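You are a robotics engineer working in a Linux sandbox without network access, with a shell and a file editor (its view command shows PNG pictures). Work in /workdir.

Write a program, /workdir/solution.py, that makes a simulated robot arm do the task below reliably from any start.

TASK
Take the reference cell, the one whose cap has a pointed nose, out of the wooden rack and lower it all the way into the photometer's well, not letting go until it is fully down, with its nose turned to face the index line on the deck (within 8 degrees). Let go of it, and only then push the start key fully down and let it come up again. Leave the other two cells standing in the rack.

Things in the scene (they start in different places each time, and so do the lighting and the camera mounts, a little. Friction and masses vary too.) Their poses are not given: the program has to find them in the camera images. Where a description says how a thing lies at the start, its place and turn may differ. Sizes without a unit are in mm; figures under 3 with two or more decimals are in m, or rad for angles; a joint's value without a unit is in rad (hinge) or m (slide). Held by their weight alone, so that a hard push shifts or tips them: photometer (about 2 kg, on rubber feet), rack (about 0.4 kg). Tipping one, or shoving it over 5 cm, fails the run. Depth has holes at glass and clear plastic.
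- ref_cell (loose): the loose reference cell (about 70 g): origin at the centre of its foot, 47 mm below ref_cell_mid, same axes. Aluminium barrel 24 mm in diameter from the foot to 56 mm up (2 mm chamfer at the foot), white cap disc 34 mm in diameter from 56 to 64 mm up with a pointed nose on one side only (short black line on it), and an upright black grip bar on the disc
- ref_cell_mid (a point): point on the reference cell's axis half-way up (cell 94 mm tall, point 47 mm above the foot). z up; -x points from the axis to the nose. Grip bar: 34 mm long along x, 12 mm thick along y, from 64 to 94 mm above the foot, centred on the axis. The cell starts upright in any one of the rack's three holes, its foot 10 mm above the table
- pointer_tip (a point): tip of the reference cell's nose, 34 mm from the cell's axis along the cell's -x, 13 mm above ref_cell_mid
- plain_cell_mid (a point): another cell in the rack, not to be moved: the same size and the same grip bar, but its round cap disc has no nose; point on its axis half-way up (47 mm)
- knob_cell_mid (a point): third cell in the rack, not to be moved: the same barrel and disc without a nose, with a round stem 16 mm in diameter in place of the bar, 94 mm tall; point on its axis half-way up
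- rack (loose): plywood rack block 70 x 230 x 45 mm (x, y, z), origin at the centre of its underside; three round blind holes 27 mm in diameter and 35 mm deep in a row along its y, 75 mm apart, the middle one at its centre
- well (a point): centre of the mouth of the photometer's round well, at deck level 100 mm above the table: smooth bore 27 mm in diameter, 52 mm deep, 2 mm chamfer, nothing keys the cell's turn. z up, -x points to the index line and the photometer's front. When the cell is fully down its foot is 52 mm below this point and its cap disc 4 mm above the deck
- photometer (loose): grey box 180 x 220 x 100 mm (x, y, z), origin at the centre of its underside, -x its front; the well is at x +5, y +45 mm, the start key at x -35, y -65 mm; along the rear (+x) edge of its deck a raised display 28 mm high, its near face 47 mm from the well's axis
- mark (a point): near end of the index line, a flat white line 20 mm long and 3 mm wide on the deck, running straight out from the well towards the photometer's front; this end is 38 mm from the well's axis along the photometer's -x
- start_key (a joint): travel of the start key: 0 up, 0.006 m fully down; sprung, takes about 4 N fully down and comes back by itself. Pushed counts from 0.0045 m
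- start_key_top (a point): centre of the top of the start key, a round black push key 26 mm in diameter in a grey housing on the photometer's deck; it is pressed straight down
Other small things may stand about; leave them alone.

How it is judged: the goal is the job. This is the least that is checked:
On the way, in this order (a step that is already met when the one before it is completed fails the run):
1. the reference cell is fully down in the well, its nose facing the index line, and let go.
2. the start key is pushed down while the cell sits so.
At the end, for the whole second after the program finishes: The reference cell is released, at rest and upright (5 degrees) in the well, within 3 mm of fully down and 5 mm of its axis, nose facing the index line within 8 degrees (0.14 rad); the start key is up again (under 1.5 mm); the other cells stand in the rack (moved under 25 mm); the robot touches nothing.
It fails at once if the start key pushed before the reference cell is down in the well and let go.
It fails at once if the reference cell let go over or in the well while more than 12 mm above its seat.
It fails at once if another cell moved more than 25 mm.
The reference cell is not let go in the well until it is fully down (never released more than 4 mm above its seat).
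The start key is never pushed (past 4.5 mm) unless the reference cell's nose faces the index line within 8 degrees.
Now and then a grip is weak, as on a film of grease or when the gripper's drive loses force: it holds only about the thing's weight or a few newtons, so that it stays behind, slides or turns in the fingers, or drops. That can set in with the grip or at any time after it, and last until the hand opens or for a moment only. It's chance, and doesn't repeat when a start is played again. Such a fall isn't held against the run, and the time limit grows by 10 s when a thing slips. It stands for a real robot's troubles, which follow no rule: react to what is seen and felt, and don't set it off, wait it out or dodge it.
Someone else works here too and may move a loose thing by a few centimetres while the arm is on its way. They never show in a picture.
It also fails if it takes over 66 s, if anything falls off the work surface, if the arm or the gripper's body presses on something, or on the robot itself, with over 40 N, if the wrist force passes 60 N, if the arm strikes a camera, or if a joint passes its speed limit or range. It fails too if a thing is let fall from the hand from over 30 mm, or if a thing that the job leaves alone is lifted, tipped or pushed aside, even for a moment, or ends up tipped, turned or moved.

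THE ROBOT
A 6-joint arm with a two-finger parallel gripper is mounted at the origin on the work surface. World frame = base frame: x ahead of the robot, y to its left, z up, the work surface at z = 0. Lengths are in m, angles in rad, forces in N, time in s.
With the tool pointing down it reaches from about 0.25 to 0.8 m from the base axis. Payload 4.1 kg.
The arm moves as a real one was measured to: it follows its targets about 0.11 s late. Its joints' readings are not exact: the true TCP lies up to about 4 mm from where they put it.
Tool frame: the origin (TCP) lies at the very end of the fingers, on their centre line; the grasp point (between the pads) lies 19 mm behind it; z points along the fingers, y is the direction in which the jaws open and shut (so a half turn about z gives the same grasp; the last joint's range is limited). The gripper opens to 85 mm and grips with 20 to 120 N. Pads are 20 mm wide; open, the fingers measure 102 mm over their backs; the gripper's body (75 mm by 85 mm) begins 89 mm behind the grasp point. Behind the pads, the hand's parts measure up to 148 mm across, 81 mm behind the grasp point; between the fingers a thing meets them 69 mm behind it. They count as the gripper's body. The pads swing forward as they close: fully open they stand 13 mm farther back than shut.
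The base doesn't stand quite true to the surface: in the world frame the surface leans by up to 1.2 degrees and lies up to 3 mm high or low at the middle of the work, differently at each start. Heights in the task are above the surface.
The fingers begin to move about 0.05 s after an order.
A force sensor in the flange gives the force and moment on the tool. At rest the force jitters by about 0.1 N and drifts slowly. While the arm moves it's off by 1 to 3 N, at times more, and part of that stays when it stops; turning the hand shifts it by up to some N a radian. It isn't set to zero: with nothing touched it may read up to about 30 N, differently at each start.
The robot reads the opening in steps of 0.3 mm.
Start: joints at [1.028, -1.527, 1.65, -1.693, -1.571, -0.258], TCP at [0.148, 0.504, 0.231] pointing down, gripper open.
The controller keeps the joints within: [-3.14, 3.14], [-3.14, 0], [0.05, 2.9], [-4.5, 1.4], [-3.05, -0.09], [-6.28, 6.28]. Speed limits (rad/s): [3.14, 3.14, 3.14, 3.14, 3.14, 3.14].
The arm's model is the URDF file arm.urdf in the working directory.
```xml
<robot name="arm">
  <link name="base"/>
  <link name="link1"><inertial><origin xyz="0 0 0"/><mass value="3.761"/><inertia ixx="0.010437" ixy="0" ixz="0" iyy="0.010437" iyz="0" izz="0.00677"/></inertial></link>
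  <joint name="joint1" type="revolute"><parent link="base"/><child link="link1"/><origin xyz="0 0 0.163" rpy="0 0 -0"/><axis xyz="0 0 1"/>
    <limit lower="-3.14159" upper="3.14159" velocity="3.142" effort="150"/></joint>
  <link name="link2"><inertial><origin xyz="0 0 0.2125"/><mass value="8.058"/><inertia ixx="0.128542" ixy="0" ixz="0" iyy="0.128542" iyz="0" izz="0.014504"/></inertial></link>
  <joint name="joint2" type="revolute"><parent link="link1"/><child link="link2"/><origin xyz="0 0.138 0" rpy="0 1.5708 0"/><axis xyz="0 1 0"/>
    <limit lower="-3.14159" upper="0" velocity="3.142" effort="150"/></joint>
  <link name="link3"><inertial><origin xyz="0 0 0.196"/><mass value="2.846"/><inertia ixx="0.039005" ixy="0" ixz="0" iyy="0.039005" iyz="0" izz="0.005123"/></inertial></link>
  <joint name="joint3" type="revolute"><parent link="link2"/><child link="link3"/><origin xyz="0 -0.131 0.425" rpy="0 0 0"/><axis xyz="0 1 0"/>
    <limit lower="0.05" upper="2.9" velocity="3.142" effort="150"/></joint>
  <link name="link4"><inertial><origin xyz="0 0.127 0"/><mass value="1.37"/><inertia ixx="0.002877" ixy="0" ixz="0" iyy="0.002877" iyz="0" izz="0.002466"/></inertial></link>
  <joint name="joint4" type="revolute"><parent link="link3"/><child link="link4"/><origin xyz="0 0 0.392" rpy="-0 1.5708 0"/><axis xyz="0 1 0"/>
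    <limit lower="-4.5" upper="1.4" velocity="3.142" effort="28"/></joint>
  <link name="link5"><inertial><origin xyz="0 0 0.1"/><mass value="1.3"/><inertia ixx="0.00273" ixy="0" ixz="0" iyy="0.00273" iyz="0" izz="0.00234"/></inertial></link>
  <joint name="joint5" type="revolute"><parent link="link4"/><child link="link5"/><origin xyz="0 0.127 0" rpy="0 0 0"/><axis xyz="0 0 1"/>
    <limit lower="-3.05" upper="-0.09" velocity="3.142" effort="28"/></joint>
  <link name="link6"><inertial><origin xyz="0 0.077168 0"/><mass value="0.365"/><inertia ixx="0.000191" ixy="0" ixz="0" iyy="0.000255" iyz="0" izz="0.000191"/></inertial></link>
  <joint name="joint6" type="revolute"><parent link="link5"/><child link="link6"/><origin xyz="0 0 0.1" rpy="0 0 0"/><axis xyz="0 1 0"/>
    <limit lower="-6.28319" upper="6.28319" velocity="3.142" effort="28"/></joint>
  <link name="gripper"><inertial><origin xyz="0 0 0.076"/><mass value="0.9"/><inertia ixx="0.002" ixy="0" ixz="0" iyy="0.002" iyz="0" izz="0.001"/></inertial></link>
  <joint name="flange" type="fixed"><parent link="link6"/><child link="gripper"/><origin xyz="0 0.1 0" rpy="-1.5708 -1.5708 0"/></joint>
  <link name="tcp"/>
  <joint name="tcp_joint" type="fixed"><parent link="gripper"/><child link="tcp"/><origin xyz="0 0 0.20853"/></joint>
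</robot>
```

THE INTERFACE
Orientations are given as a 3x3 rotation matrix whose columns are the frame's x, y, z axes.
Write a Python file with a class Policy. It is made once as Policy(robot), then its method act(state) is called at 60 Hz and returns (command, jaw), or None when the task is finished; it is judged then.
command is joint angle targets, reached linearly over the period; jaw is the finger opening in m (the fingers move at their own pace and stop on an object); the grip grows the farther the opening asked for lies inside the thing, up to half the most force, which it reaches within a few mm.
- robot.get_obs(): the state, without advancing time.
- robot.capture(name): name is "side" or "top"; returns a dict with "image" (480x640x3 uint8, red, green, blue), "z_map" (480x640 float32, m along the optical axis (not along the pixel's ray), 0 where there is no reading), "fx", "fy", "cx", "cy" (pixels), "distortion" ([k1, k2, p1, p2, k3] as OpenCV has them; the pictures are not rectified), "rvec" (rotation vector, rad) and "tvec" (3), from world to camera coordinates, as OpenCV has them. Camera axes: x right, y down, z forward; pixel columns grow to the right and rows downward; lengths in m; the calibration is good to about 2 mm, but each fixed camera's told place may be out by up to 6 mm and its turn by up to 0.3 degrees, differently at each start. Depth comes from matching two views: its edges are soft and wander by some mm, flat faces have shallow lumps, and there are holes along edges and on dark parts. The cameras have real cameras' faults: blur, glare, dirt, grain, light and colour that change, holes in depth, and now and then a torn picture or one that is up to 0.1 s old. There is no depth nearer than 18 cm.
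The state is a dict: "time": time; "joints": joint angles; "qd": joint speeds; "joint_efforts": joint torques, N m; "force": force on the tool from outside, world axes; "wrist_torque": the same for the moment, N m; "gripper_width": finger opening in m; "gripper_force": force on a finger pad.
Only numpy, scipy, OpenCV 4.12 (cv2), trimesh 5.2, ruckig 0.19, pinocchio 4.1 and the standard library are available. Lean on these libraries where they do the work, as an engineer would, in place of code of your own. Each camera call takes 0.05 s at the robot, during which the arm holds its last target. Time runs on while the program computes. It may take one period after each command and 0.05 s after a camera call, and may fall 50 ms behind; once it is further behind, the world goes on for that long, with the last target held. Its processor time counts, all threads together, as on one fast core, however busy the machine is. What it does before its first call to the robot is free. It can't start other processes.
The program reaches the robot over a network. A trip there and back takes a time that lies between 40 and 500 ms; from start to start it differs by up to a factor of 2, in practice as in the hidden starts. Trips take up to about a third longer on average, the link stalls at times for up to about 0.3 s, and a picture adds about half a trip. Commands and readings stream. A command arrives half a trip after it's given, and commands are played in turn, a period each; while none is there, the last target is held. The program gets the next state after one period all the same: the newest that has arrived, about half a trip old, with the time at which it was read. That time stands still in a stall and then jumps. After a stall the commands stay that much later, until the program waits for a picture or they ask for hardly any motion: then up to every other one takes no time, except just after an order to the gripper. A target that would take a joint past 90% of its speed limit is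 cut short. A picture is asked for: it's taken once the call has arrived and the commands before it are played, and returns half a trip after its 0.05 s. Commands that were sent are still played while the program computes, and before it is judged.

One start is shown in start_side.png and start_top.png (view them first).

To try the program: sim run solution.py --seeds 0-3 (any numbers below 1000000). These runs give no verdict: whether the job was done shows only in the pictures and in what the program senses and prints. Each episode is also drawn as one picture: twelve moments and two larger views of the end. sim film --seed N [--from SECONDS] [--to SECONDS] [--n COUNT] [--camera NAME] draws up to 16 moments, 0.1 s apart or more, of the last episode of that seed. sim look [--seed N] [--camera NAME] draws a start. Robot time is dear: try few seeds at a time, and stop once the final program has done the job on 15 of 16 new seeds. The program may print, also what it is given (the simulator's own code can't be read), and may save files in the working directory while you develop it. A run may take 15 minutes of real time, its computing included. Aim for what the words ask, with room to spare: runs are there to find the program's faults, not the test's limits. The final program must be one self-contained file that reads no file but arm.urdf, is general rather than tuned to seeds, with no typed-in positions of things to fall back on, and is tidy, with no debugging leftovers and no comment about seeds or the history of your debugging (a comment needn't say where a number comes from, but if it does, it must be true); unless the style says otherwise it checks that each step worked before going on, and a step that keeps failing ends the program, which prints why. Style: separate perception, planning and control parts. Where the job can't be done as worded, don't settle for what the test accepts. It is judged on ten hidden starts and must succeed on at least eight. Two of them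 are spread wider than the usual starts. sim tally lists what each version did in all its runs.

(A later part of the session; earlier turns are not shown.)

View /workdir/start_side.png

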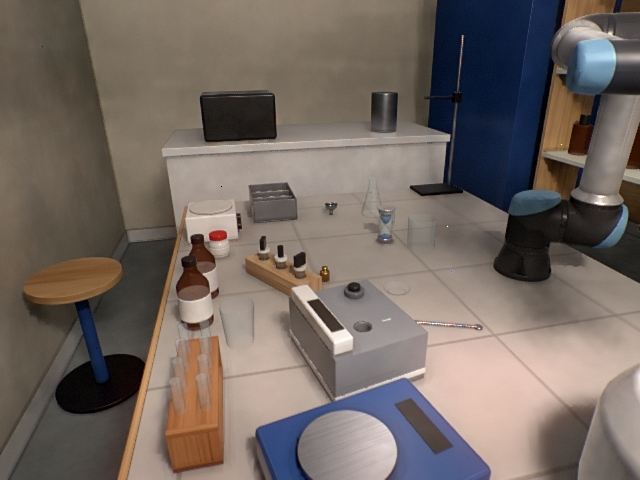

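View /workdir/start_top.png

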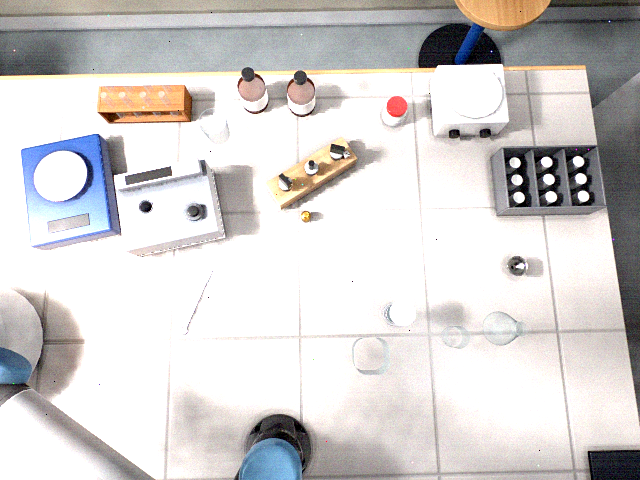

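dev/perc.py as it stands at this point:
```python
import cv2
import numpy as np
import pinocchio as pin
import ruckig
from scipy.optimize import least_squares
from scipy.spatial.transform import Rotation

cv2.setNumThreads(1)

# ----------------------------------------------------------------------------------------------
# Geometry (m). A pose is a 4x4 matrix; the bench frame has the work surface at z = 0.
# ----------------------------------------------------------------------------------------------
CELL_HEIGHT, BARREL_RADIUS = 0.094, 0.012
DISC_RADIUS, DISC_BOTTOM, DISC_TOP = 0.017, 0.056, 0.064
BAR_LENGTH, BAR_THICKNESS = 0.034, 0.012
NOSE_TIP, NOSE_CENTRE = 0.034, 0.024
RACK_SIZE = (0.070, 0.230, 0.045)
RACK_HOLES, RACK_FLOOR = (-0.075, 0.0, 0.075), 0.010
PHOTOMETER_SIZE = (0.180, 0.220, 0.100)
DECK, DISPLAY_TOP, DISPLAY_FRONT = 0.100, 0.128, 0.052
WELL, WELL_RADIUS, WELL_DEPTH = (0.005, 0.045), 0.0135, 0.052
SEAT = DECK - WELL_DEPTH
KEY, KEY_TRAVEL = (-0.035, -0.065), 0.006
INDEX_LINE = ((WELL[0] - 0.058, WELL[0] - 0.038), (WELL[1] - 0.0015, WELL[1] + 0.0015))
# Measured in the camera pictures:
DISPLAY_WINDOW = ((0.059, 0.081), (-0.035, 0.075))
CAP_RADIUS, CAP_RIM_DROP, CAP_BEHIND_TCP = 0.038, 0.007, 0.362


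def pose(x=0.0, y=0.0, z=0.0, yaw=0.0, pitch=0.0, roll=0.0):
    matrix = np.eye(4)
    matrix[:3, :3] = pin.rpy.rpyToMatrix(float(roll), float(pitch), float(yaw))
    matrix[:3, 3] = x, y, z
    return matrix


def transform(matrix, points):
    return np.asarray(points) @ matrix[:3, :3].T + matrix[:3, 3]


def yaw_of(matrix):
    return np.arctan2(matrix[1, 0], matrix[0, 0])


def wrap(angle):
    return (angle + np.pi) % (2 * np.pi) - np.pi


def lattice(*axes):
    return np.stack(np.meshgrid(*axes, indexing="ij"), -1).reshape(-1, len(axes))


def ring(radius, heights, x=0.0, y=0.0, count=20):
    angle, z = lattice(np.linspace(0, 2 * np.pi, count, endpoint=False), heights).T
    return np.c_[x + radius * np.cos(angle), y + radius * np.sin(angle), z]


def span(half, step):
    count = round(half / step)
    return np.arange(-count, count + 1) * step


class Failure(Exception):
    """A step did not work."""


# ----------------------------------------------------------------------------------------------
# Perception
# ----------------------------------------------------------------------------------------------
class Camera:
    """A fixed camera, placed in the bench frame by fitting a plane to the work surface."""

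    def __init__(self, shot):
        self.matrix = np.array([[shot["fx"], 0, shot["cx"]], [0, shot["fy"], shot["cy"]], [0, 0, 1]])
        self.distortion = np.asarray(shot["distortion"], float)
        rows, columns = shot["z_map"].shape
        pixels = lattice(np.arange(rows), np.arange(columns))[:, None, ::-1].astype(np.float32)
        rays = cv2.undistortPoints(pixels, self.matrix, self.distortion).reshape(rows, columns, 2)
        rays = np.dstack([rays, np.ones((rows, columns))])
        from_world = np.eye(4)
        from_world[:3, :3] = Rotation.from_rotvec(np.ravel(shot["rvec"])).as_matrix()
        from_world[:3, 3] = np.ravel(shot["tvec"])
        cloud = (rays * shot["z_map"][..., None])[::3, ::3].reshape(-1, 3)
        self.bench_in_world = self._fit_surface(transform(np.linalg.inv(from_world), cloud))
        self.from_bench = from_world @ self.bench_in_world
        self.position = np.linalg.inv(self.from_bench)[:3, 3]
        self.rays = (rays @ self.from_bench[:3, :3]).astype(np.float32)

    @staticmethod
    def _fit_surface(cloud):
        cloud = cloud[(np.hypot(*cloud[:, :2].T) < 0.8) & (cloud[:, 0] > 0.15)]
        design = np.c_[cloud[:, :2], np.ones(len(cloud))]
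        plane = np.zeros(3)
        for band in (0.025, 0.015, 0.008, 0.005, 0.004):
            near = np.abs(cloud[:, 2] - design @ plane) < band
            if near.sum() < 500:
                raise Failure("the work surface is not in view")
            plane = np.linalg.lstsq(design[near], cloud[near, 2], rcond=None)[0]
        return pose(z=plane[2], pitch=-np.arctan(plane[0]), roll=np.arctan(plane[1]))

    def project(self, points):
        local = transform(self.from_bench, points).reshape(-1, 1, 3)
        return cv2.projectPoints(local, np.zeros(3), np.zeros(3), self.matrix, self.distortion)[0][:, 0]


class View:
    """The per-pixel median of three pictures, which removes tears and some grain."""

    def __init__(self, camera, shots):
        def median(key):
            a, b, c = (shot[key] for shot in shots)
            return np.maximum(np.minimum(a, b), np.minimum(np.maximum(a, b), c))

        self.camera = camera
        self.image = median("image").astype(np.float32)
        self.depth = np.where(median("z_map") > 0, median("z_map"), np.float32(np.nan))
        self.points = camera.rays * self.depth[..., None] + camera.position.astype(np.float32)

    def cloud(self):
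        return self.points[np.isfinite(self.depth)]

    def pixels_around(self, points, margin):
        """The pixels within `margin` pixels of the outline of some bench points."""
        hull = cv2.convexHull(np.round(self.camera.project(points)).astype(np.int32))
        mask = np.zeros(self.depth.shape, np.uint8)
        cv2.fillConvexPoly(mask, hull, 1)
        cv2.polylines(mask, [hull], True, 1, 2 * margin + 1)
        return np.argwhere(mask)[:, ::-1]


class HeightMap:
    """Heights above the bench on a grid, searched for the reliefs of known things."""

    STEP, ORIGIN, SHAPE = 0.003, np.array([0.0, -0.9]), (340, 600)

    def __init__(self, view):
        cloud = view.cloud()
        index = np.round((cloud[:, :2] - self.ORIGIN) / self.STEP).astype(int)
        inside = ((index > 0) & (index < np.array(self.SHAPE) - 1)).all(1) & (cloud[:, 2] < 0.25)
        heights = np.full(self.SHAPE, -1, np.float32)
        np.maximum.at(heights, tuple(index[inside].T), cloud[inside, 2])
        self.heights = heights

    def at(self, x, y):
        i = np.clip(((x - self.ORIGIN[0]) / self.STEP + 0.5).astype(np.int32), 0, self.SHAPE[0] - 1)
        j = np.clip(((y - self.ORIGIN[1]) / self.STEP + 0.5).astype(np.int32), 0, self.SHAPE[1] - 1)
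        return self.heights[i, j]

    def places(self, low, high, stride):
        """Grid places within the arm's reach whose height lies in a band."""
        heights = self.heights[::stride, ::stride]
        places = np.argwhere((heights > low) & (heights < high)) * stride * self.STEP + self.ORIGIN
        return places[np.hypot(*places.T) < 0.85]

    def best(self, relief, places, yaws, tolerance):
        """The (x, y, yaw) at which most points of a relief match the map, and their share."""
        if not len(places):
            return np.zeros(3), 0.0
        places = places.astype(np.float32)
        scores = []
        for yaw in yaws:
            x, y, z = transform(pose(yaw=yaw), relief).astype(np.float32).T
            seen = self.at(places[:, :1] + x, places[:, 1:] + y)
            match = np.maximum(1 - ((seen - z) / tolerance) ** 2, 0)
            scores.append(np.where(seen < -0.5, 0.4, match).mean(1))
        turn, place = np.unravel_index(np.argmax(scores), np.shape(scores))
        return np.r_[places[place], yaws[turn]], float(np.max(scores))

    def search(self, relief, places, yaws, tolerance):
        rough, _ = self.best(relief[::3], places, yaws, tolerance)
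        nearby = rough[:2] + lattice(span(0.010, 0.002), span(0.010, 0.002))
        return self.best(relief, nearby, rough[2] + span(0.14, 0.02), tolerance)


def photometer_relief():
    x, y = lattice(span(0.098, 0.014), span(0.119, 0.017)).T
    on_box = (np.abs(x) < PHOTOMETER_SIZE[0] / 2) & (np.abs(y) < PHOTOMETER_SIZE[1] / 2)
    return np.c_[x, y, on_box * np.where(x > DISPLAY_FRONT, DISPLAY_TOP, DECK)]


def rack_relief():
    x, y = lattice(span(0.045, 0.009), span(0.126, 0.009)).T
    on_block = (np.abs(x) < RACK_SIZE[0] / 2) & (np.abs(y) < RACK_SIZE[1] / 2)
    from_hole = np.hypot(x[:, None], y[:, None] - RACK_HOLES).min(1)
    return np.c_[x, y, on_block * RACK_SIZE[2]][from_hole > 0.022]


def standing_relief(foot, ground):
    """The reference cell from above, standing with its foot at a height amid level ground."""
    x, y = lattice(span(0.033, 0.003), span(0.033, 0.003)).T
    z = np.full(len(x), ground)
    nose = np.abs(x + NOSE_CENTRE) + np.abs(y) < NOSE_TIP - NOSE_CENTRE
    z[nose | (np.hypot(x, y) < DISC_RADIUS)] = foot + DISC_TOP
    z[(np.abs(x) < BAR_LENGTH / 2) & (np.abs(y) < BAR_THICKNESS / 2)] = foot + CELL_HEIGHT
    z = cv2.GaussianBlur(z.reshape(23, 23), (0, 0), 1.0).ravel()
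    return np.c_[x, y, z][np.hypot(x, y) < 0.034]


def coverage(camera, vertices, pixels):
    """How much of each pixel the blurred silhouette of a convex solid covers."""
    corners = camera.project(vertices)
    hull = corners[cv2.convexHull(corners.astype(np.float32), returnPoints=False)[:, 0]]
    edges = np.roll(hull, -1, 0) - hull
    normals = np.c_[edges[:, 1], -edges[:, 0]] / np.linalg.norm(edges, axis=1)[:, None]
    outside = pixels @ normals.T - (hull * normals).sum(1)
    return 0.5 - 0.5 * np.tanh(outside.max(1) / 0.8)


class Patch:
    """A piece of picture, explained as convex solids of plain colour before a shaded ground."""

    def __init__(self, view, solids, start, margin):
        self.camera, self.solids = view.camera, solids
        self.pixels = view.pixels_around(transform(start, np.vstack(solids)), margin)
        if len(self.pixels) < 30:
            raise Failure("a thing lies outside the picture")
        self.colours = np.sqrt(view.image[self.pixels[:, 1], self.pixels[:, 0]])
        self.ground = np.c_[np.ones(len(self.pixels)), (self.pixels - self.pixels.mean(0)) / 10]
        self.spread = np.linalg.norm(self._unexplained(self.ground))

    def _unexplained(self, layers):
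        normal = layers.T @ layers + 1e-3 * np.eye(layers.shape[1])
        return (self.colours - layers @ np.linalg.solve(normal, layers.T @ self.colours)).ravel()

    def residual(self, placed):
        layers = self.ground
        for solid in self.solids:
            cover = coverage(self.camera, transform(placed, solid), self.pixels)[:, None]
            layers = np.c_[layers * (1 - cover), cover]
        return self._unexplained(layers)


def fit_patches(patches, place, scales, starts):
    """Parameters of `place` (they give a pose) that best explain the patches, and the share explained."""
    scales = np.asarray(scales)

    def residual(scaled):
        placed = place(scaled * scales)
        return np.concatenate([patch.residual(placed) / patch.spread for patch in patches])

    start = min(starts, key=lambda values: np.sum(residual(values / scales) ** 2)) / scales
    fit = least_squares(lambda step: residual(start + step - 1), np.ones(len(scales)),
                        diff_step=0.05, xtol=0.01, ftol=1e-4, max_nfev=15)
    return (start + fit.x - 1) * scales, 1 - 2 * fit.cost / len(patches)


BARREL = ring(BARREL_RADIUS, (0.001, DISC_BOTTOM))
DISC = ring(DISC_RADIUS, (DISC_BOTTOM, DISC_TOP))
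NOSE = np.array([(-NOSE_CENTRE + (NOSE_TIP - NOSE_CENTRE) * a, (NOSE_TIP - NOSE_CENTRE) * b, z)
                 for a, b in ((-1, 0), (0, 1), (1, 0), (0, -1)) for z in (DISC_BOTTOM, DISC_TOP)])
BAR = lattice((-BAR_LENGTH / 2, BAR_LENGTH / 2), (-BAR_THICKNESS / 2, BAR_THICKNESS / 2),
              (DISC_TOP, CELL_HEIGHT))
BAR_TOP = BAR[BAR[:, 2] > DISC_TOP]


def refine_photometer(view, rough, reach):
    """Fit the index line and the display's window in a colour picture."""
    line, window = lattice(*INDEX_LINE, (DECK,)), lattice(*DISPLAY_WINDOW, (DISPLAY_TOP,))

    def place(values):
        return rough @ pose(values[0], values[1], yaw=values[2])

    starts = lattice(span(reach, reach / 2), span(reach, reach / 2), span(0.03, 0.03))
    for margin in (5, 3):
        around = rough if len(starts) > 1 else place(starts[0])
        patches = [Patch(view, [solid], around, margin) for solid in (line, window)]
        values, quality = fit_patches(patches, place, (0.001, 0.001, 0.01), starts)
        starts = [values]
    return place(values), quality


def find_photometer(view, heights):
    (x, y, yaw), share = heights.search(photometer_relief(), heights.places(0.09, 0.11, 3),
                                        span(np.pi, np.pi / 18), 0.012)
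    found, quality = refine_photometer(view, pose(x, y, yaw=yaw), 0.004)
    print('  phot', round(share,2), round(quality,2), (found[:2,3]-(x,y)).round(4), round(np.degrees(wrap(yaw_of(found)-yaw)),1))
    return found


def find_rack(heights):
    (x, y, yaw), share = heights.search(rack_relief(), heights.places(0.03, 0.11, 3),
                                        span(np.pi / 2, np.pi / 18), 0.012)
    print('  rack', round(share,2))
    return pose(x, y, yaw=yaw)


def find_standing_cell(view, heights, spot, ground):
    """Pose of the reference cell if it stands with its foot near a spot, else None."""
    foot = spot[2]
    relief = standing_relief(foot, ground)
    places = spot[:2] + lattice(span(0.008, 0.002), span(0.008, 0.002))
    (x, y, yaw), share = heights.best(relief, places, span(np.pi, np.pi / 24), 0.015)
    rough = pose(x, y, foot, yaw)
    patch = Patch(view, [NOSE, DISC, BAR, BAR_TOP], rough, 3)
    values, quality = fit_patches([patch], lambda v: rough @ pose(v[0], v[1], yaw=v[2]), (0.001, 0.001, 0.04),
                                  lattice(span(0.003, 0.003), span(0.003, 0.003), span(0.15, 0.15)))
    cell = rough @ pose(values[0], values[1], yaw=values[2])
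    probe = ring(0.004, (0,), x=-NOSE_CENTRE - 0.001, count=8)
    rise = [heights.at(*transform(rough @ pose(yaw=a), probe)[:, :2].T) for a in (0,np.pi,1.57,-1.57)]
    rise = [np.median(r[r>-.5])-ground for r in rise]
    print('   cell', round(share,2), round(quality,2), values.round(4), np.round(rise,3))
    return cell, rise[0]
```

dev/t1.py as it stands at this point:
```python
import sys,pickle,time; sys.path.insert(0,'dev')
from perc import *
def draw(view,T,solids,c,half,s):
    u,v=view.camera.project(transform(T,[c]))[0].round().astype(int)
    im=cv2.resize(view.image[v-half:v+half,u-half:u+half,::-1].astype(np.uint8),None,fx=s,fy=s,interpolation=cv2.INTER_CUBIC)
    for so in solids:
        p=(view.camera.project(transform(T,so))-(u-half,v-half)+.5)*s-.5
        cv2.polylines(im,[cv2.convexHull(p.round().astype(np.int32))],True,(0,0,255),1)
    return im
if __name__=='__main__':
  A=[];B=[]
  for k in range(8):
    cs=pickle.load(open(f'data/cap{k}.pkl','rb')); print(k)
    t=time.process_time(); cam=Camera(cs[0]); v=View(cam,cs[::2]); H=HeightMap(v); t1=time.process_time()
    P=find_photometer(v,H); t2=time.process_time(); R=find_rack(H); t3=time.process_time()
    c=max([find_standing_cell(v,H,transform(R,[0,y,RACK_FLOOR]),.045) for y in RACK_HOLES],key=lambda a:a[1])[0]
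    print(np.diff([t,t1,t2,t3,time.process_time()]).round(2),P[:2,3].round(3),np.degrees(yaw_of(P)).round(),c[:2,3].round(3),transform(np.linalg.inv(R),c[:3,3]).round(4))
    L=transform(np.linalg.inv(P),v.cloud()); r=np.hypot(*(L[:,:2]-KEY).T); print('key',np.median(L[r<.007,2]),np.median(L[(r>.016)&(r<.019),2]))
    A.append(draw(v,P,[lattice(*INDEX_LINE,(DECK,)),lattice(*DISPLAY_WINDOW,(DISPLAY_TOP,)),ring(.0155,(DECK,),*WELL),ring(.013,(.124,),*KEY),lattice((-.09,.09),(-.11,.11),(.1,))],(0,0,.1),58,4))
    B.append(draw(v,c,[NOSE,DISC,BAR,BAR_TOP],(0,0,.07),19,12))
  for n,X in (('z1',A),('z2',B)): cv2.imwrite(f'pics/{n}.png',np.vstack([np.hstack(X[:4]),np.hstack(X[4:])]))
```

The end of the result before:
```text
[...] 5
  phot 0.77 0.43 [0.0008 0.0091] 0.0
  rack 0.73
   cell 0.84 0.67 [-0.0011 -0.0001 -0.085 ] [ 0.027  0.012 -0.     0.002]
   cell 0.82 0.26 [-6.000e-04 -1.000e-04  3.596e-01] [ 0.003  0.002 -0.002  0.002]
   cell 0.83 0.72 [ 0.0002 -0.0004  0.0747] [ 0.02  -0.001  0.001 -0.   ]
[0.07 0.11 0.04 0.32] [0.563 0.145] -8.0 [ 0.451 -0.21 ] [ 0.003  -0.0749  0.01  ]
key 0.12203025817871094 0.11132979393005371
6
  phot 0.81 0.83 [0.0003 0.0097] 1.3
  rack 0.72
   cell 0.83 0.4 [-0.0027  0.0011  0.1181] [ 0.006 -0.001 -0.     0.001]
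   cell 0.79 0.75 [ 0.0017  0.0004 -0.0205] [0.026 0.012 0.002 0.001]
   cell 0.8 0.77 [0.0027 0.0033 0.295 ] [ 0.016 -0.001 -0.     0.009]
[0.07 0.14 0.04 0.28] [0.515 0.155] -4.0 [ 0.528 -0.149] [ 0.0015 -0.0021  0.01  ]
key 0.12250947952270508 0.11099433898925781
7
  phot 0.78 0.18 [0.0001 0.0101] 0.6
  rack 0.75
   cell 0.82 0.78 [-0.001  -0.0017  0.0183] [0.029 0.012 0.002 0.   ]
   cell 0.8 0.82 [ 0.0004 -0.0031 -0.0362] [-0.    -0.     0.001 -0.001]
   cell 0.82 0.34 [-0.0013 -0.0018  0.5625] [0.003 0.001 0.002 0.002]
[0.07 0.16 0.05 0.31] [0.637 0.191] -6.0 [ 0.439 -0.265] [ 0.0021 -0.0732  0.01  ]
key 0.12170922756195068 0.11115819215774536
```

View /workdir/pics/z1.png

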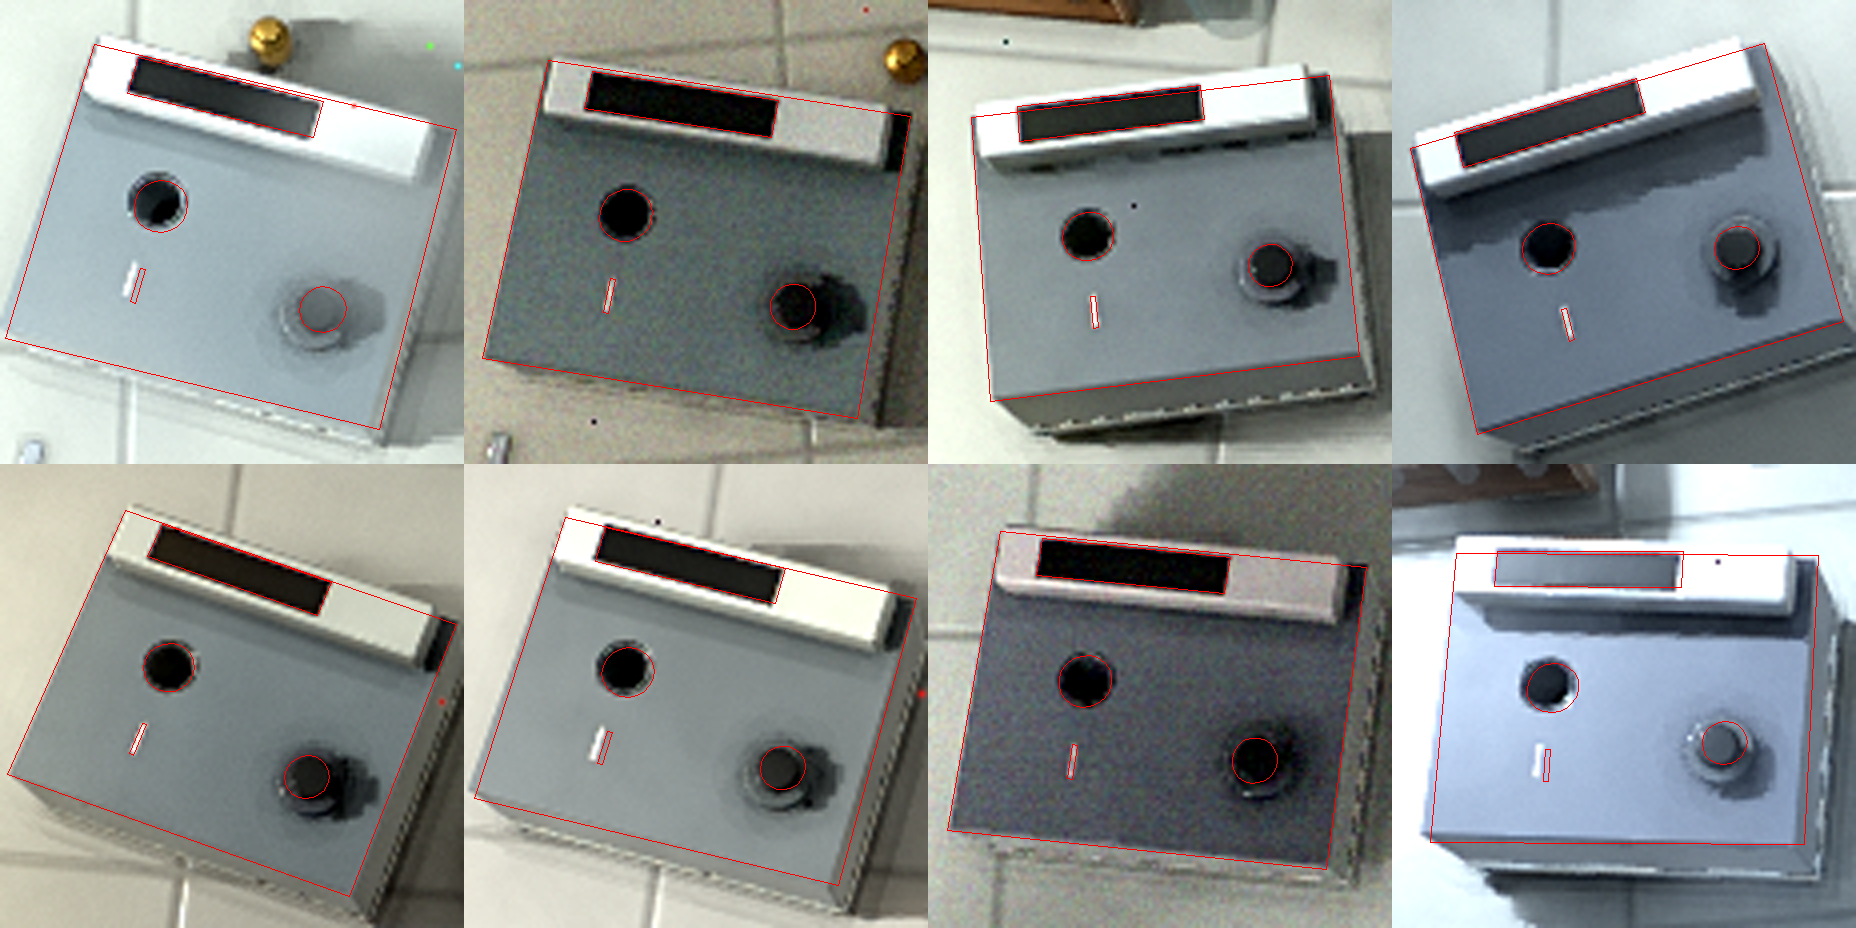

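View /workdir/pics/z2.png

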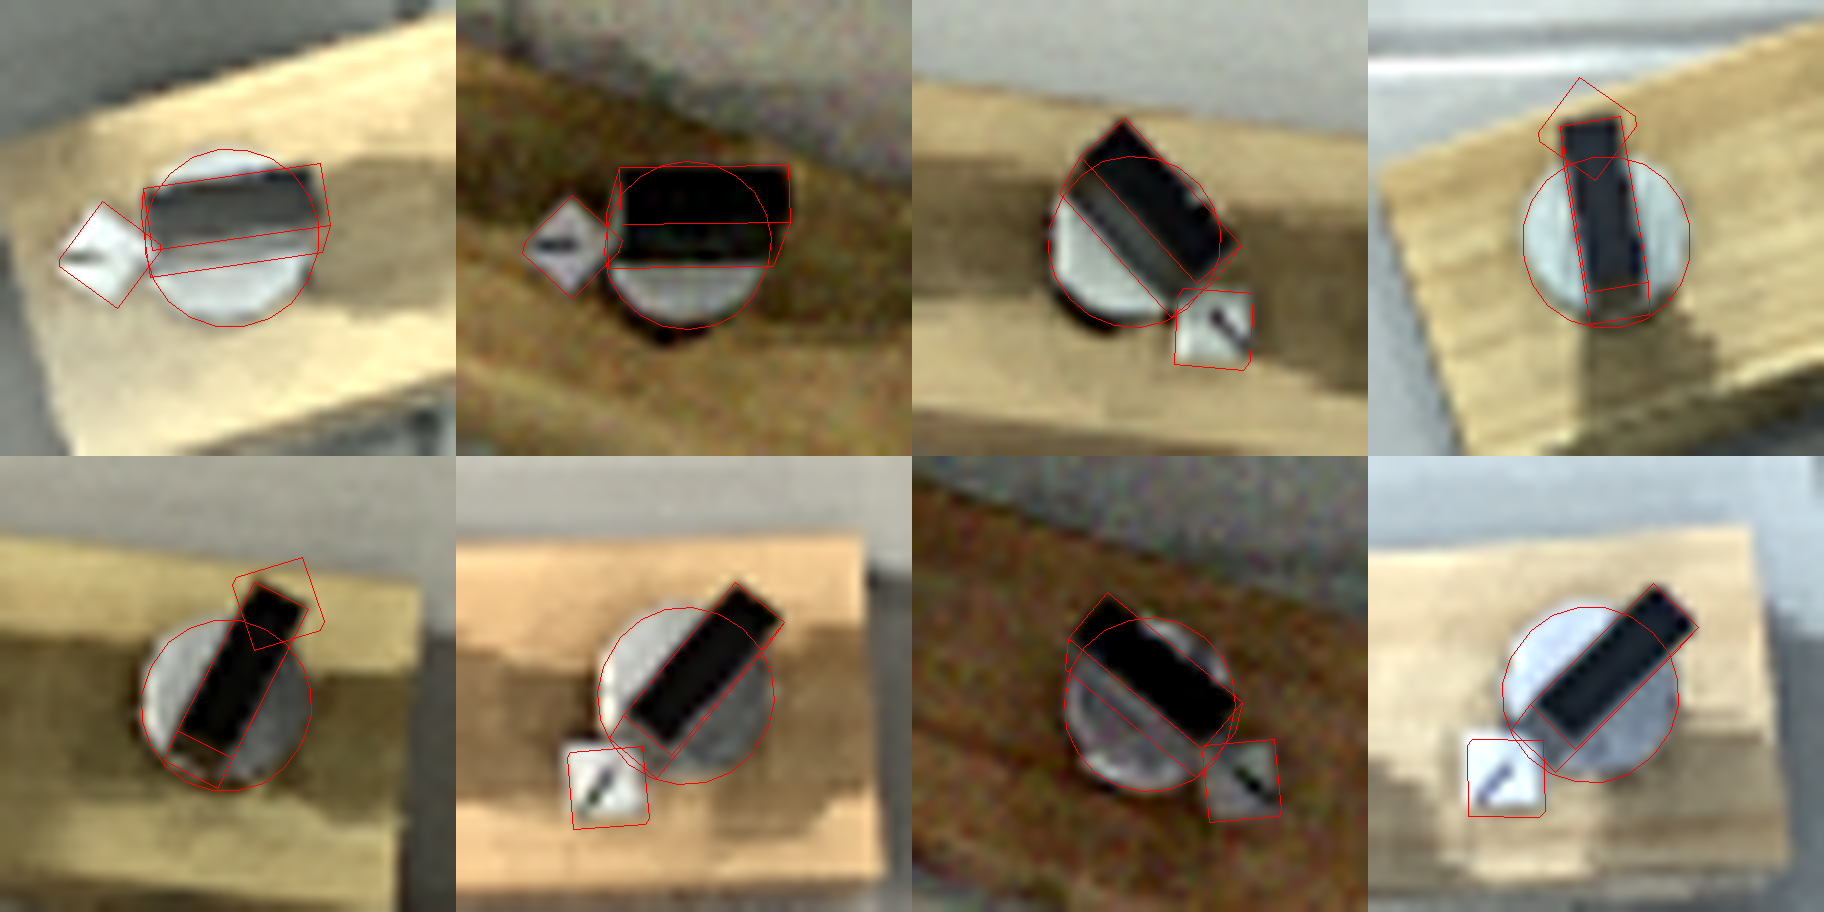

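```bash
cd /workdir; python - <<'E'
s=open('dev/perc.py').read()
s=s.replace("NOSE_TIP, NOSE_CENTRE = 0.034, 0.024","NOSE_TIP, NOSE_CENTRE = 0.034, 0.025")
s=s.replace("from scipy.spatial.transform import Rotation","from scipy.spatial.transform import Rotation\nfrom scipy.stats import qmc")
a=s.index("def photometer_relief"); b=s.index("def coverage")
s=s[:a]+'''def scatter(half_x, half_y, count):
    """Evenly scattered points in a rectangle; any leading part of them is even as well."""
    return ((qmc.Halton(2, scramble=False).random(count) * 2 - 1) * (half_x, half_y)).T


def photometer_relief():
    x, y = scatter(0.105, 0.125, 900)
    on_box = (np.abs(x) < PHOTOMETER_SIZE[0] / 2) & (np.abs(y) < PHOTOMETER_SIZE[1] / 2)
    z = on_box * np.where(x > DISPLAY_FRONT, DISPLAY_TOP, DECK)
    return np.c_[x, y, z]


def rack_relief():
    x, y = scatter(0.048, 0.128, 900)
    on_block = (np.abs(x) < RACK_SIZE[0] / 2) & (np.abs(y) < RACK_SIZE[1] / 2)
    from_hole = np.hypot(x[:, None], y[:, None] - RACK_HOLES).min(1)
    return np.c_[x, y, on_block * RACK_SIZE[2]][from_hole > 0.022]


'''+s[b:]
s=s.replace("relief[::3]","relief[:200]")
a=s.index("def refine_photometer")
s=s[:a]+'''def refine_photometer(view, rough):
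    """Fit the display's window, then the window and the index line, in a colour picture."""
    line, window = lattice(*INDEX_LINE, (DECK,)), lattice(*DISPLAY_WINDOW, (DISPLAY_TOP,))

    def place(values):
        return rough @ pose(values[0], values[1], yaw=values[2])

    scales = (0.001, 0.001, 0.01)
    values, _ = fit_patches([Patch(view, [window], rough, 3)], place, scales,
                            lattice(span(0.004, 0.004), span(0.008, 0.004), (0.0,)))
    patches = [Patch(view, [solid], place(values), 3) for solid in (line, window)]
    values, quality = fit_patches(patches, place, scales,
                                  values + lattice((0.0,), span(0.004, 0.002), (0.0,)))
    return place(values), quality


def find_photometer(view, heights):
    (x, y, yaw), share = heights.search(photometer_relief(), heights.places(0.09, 0.11, 3),
                                        span(np.pi, np.pi / 18), 0.015)
    found, quality = refine_photometer(view, pose(x, y, yaw=yaw))
    print('  phot', round(share,2), round(quality,2), (found[:2,3]-(x,y)).round(4), round(np.degrees(wrap(yaw_of(found)-yaw)),1))
    return found


def find_rack(heights):
    (x, y, yaw), share = heights.search(rack_relief(), heights.places(0.03, 0.11, 3),
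                                        span(np.pi / 2, np.pi / 18), 0.015)
    print('  rack', round(share,2))
    return pose(x, y, yaw=yaw)


def fit_standing(view, rough, solids, starts):
    def place(values):
        return rough @ pose(values[0], values[1], yaw=values[2])

    patch = Patch(view, solids, rough, 3)
    values, quality = fit_patches([patch], place, (0.001, 0.001, 0.04), starts)
    return place(values), quality


def nose_evidence(view, cell, ground):
    """About 1 if the picture shows a raised, uncoloured nose where this cell's would be, else 0."""
    pixels = view.pixels_around(transform(cell, np.vstack([DISC, NOSE])), 4)
    nose, disc, bar = (coverage(view.camera, transform(cell, solid), pixels) for solid in (NOSE, DISC, BAR))
    colours = view.image[pixels[:, 1], pixels[:, 0]]
    heights = view.points[pixels[:, 1], pixels[:, 0], 2]

    def warmth(weights):
        red, green, blue = weights @ colours
        return (red - blue) / (red + green + blue + 1e-6)

    on_nose = (nose * (1 - bar) * (1 - disc)) ** 3
    on_ground = (np.abs(heights - ground) < 0.008) * (1 - nose) * (1 - disc) * (1 - bar)
    known = np.isfinite(heights)
    rise = np.average(heights[known] - ground, weights=on_nose[known] + 1e-9) / (cell[2, 3] + DISC_TOP - ground)
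    pale = (warmth(on_ground) - warmth(on_nose)) / max(warmth(on_ground) - warmth((disc * (1 - bar)) ** 3), 0.02)
    return rise, pale


def find_standing_cell(view, heights, spot, ground):
    """Pose of the reference cell if it stands with its foot near a spot, else None."""
    near = spot[:2] + lattice(span(0.021, 0.003), span(0.021, 0.003))
    tall = near[heights.at(*near.T) > spot[2] + DISC_BOTTOM]
    if len(tall) < 15: return []
    rough = pose(*tall.mean(0), spot[2])
    starts = lattice(span(0.003, 0.003), span(0.003, 0.003), np.arange(0, np.pi, np.pi / 9))
    cell, quality = fit_standing(view, rough, [DISC, BAR, BAR_TOP], starts)
    out=[]
    for c in (cell, cell@pose(yaw=np.pi)):
        e=nose_evidence(view,c,ground); out.append((c,min(e),e))
    print('   cell', round(quality,2), (cell[:2,3]-rough[:2,3]).round(4), np.round([o[2] for o in out],2).tolist())
    return out
'''
open('dev/perc.py','w').write(s)
t=open('dev/t1.py').read()
t=t.replace("c=max([find_standing_cell(v,H,transform(R,[0,y,RACK_FLOOR]),.045) for y in RACK_HOLES],key=lambda a:a[1])[0]","c=max(sum([find_standing_cell(v,H,transform(R,[0,y,RACK_FLOOR]),.045) for y in RACK_HOLES],[]),key=lambda a:a[1])[0]; c0=c; c,q=fit_standing(v,c,[NOSE,DISC,BAR,BAR_TOP],[np.zeros(3)]); print(q,(c-c0)[:2,3].round(4),np.degrees(yaw_of(c)-yaw_of(c0)))").replace(".124,",".122,")
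open('dev/t1.py','w').write(t)
E
OMP_NUM_THREADS=1 python dev/t1.py
```

View /workdir/pics/z1.png

View /workdir/pics/z2.png

```text
0
  phot 0.83 0.81 [0.0014 0.005 ] -0.6
  rack 0.78
   cell 0.43 [-0.0012 -0.0086] [[-1.01, 0.44], [0.48, 1.09]]
   cell 0.72 [-0.0023  0.0017] [[0.2, 0.06], [-0.02, -0.04]]
   cell 0.7 [ 0.0013 -0.0031] [[-0.01, -0.1], [0.94, 1.01]]
0.6763044720606657 [ 0. -0.] 0.06294562308194668
[0.4  0.18 0.11 0.44] [0.519 0.055] -17.0 [ 0.473 -0.146] [0.     0.0755 0.01  ]
key 0.12103188037872314 0.10875022411346436
1
  phot 0.8 0.81 [0.0014 0.0035] -1.0
  rack 0.73
   cell 0.41 [ 0.0017 -0.0019] [[-1.44, 0.65], [0.0, 0.01]]
   cell 0.63 [-0.0001 -0.0014] [[0.06, -0.08], [0.84, 1.05]]
   cell 0.7 [-0.0004  0.0007] [[0.0, 0.08], [0.22, 0.56]]
0.6624307407313347 [-0.0001  0.    ] 0.8408507150042144
[0.14 0.13 0.1  0.34] [0.478 0.09 ] -14.0 [ 0.625 -0.243] [-0.     -0.0005  0.01  ]
key 0.12486118078231812 0.11208128929138184
2
  phot 0.81 0.81 [-0.0021  0.0057] -1.1
  rack 0.75
   cell 0.35 [0.0001 0.0007] [[-0.41, 0.36], [0.07, -0.08]]
   cell 0.64 [0.0018 0.0022] [[0.63, 0.94], [0.06, 0.03]]
   cell 0.77 [-0.0013 -0.0009] [[-0.01, -0.16], [0.07, -0.0]]
0.5905124563428374 [0.     0.0002] -1.2685040207889493
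[0.08 0.12 0.1  0.32] [0.639 0.166] 12.0 [ 0.582 -0.265] [0.0011 0.0026 0.01  ]
key 0.12123924493789673 0.11010587215423584
3
  phot 0.82 0.79 [0.0001 0.0034] -0.1
  rack 0.76
   cell 0.65 [-0.0004  0.0015] [[0.71, 0.96], [-0.54, 0.19]]
   cell 0.38 [0.0039 0.0015] [[0.02, -0.11], [-0.8, 0.49]]
   cell 0.76 [-0.0031  0.0001] [[-0.02, -0.11], [0.37, 0.29]]
0.6242961887740739 [0.0001 0.    ] -0.08107358803820201
[0.08 0.19 0.15 0.45] [0.533 0.212] 15.0 [ 0.564 -0.226] [ 0.0002 -0.072   0.01  ]
key 0.12203073501586914 0.10877805948257446
4
  phot 0.81 0.84 [0.0034 0.007 ] 0.3
  rack 0.74
   cell 0.68 [-0.0018 -0.0001] [[0.84, 0.2], [-0.0, 0.09]]
   cell 0.69 [-0.0009 -0.001 ] [[0.62, 0.95], [0.31, 0.3]]
   cell 0.28 [ 0.0004 -0.0003] [[0.06, -0.09], [-0.09, -0.07]]
0.6888233813541482 [0.0001 0.0001] -0.4936486109735895
[0.1  0.14 0.09 0.25] [0.577 0.135] -15.0 [ 0.513 -0.138] [ 0.0001 -0.0028  0.01  ]
key 0.1224818229675293 0.11011403799057007
5
  phot 0.81 0.87 [0.0022 0.0027] -0.7
  rack 0.79
   cell 0.65 [ 0.0014 -0.0023] [[0.17, 0.13], [0.71, 0.96]]
   cell 0.45 [-0.0052 -0.0091] [[0.05, -0.09], [0.63, 1.4]]
   cell 0.76 [0.0004 0.0006] [[-0.01, 0.06], [0.21, 0.01]]
0.6527741126882671 [0. 0.] -0.28865253783301964
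[0.07 0.11 0.09 0.4 ] [0.563 0.149] -10.0 [ 0.451 -0.21 ] [-0.0001 -0.0759  0.01  ]
key 0.12213015556335449 0.11153256893157959
6
  phot 0.81 0.82 [0.0004 0.0037] -1.0
  rack 0.75
   cell 0.4 [ 0.0023 -0.0005] [[-0.85, 0.78], [0.08, -0.15]]
   cell 0.73 [0.0009 0.0014] [[0.85, 0.99], [0.05, 0.13]]
   cell 0.77 [-0.0028 -0.002 ] [[-0.01, -0.08], [0.42, 0.16]]
0.7513260325905198 [0.0001 0.0001] -0.1914038971422665
[0.1  0.18 0.13 0.39] [0.515 0.155] -4.0 [ 0.528 -0.149] [ 0.0001 -0.0045  0.01  ]
key 0.12250947952270508 0.11099433898925781
7
  phot 0.81 0.48 [0.0009 0.0038] -3.3
  rack 0.78
   cell 0.75 [ 0.0022 -0.0028] [[0.12, 0.04], [0.84, 0.81]]
   cell 0.82 [-0.0023 -0.0003] [[-0.02, -0.02], [0.05, 0.02]]
   cell 0.36 [0.0001 0.0007] [[0.04, -0.21], [-0.44, 0.09]]
0.7653898671412674 [ 0.0001 -0.0001] -0.3897274805114616
[0.09 0.12 0.09 0.28] [0.638 0.195] -9.0 [ 0.439 -0.265] [-0.0004 -0.0743  0.01  ]
key 0.12284886837005615 0.11237114667892456
```

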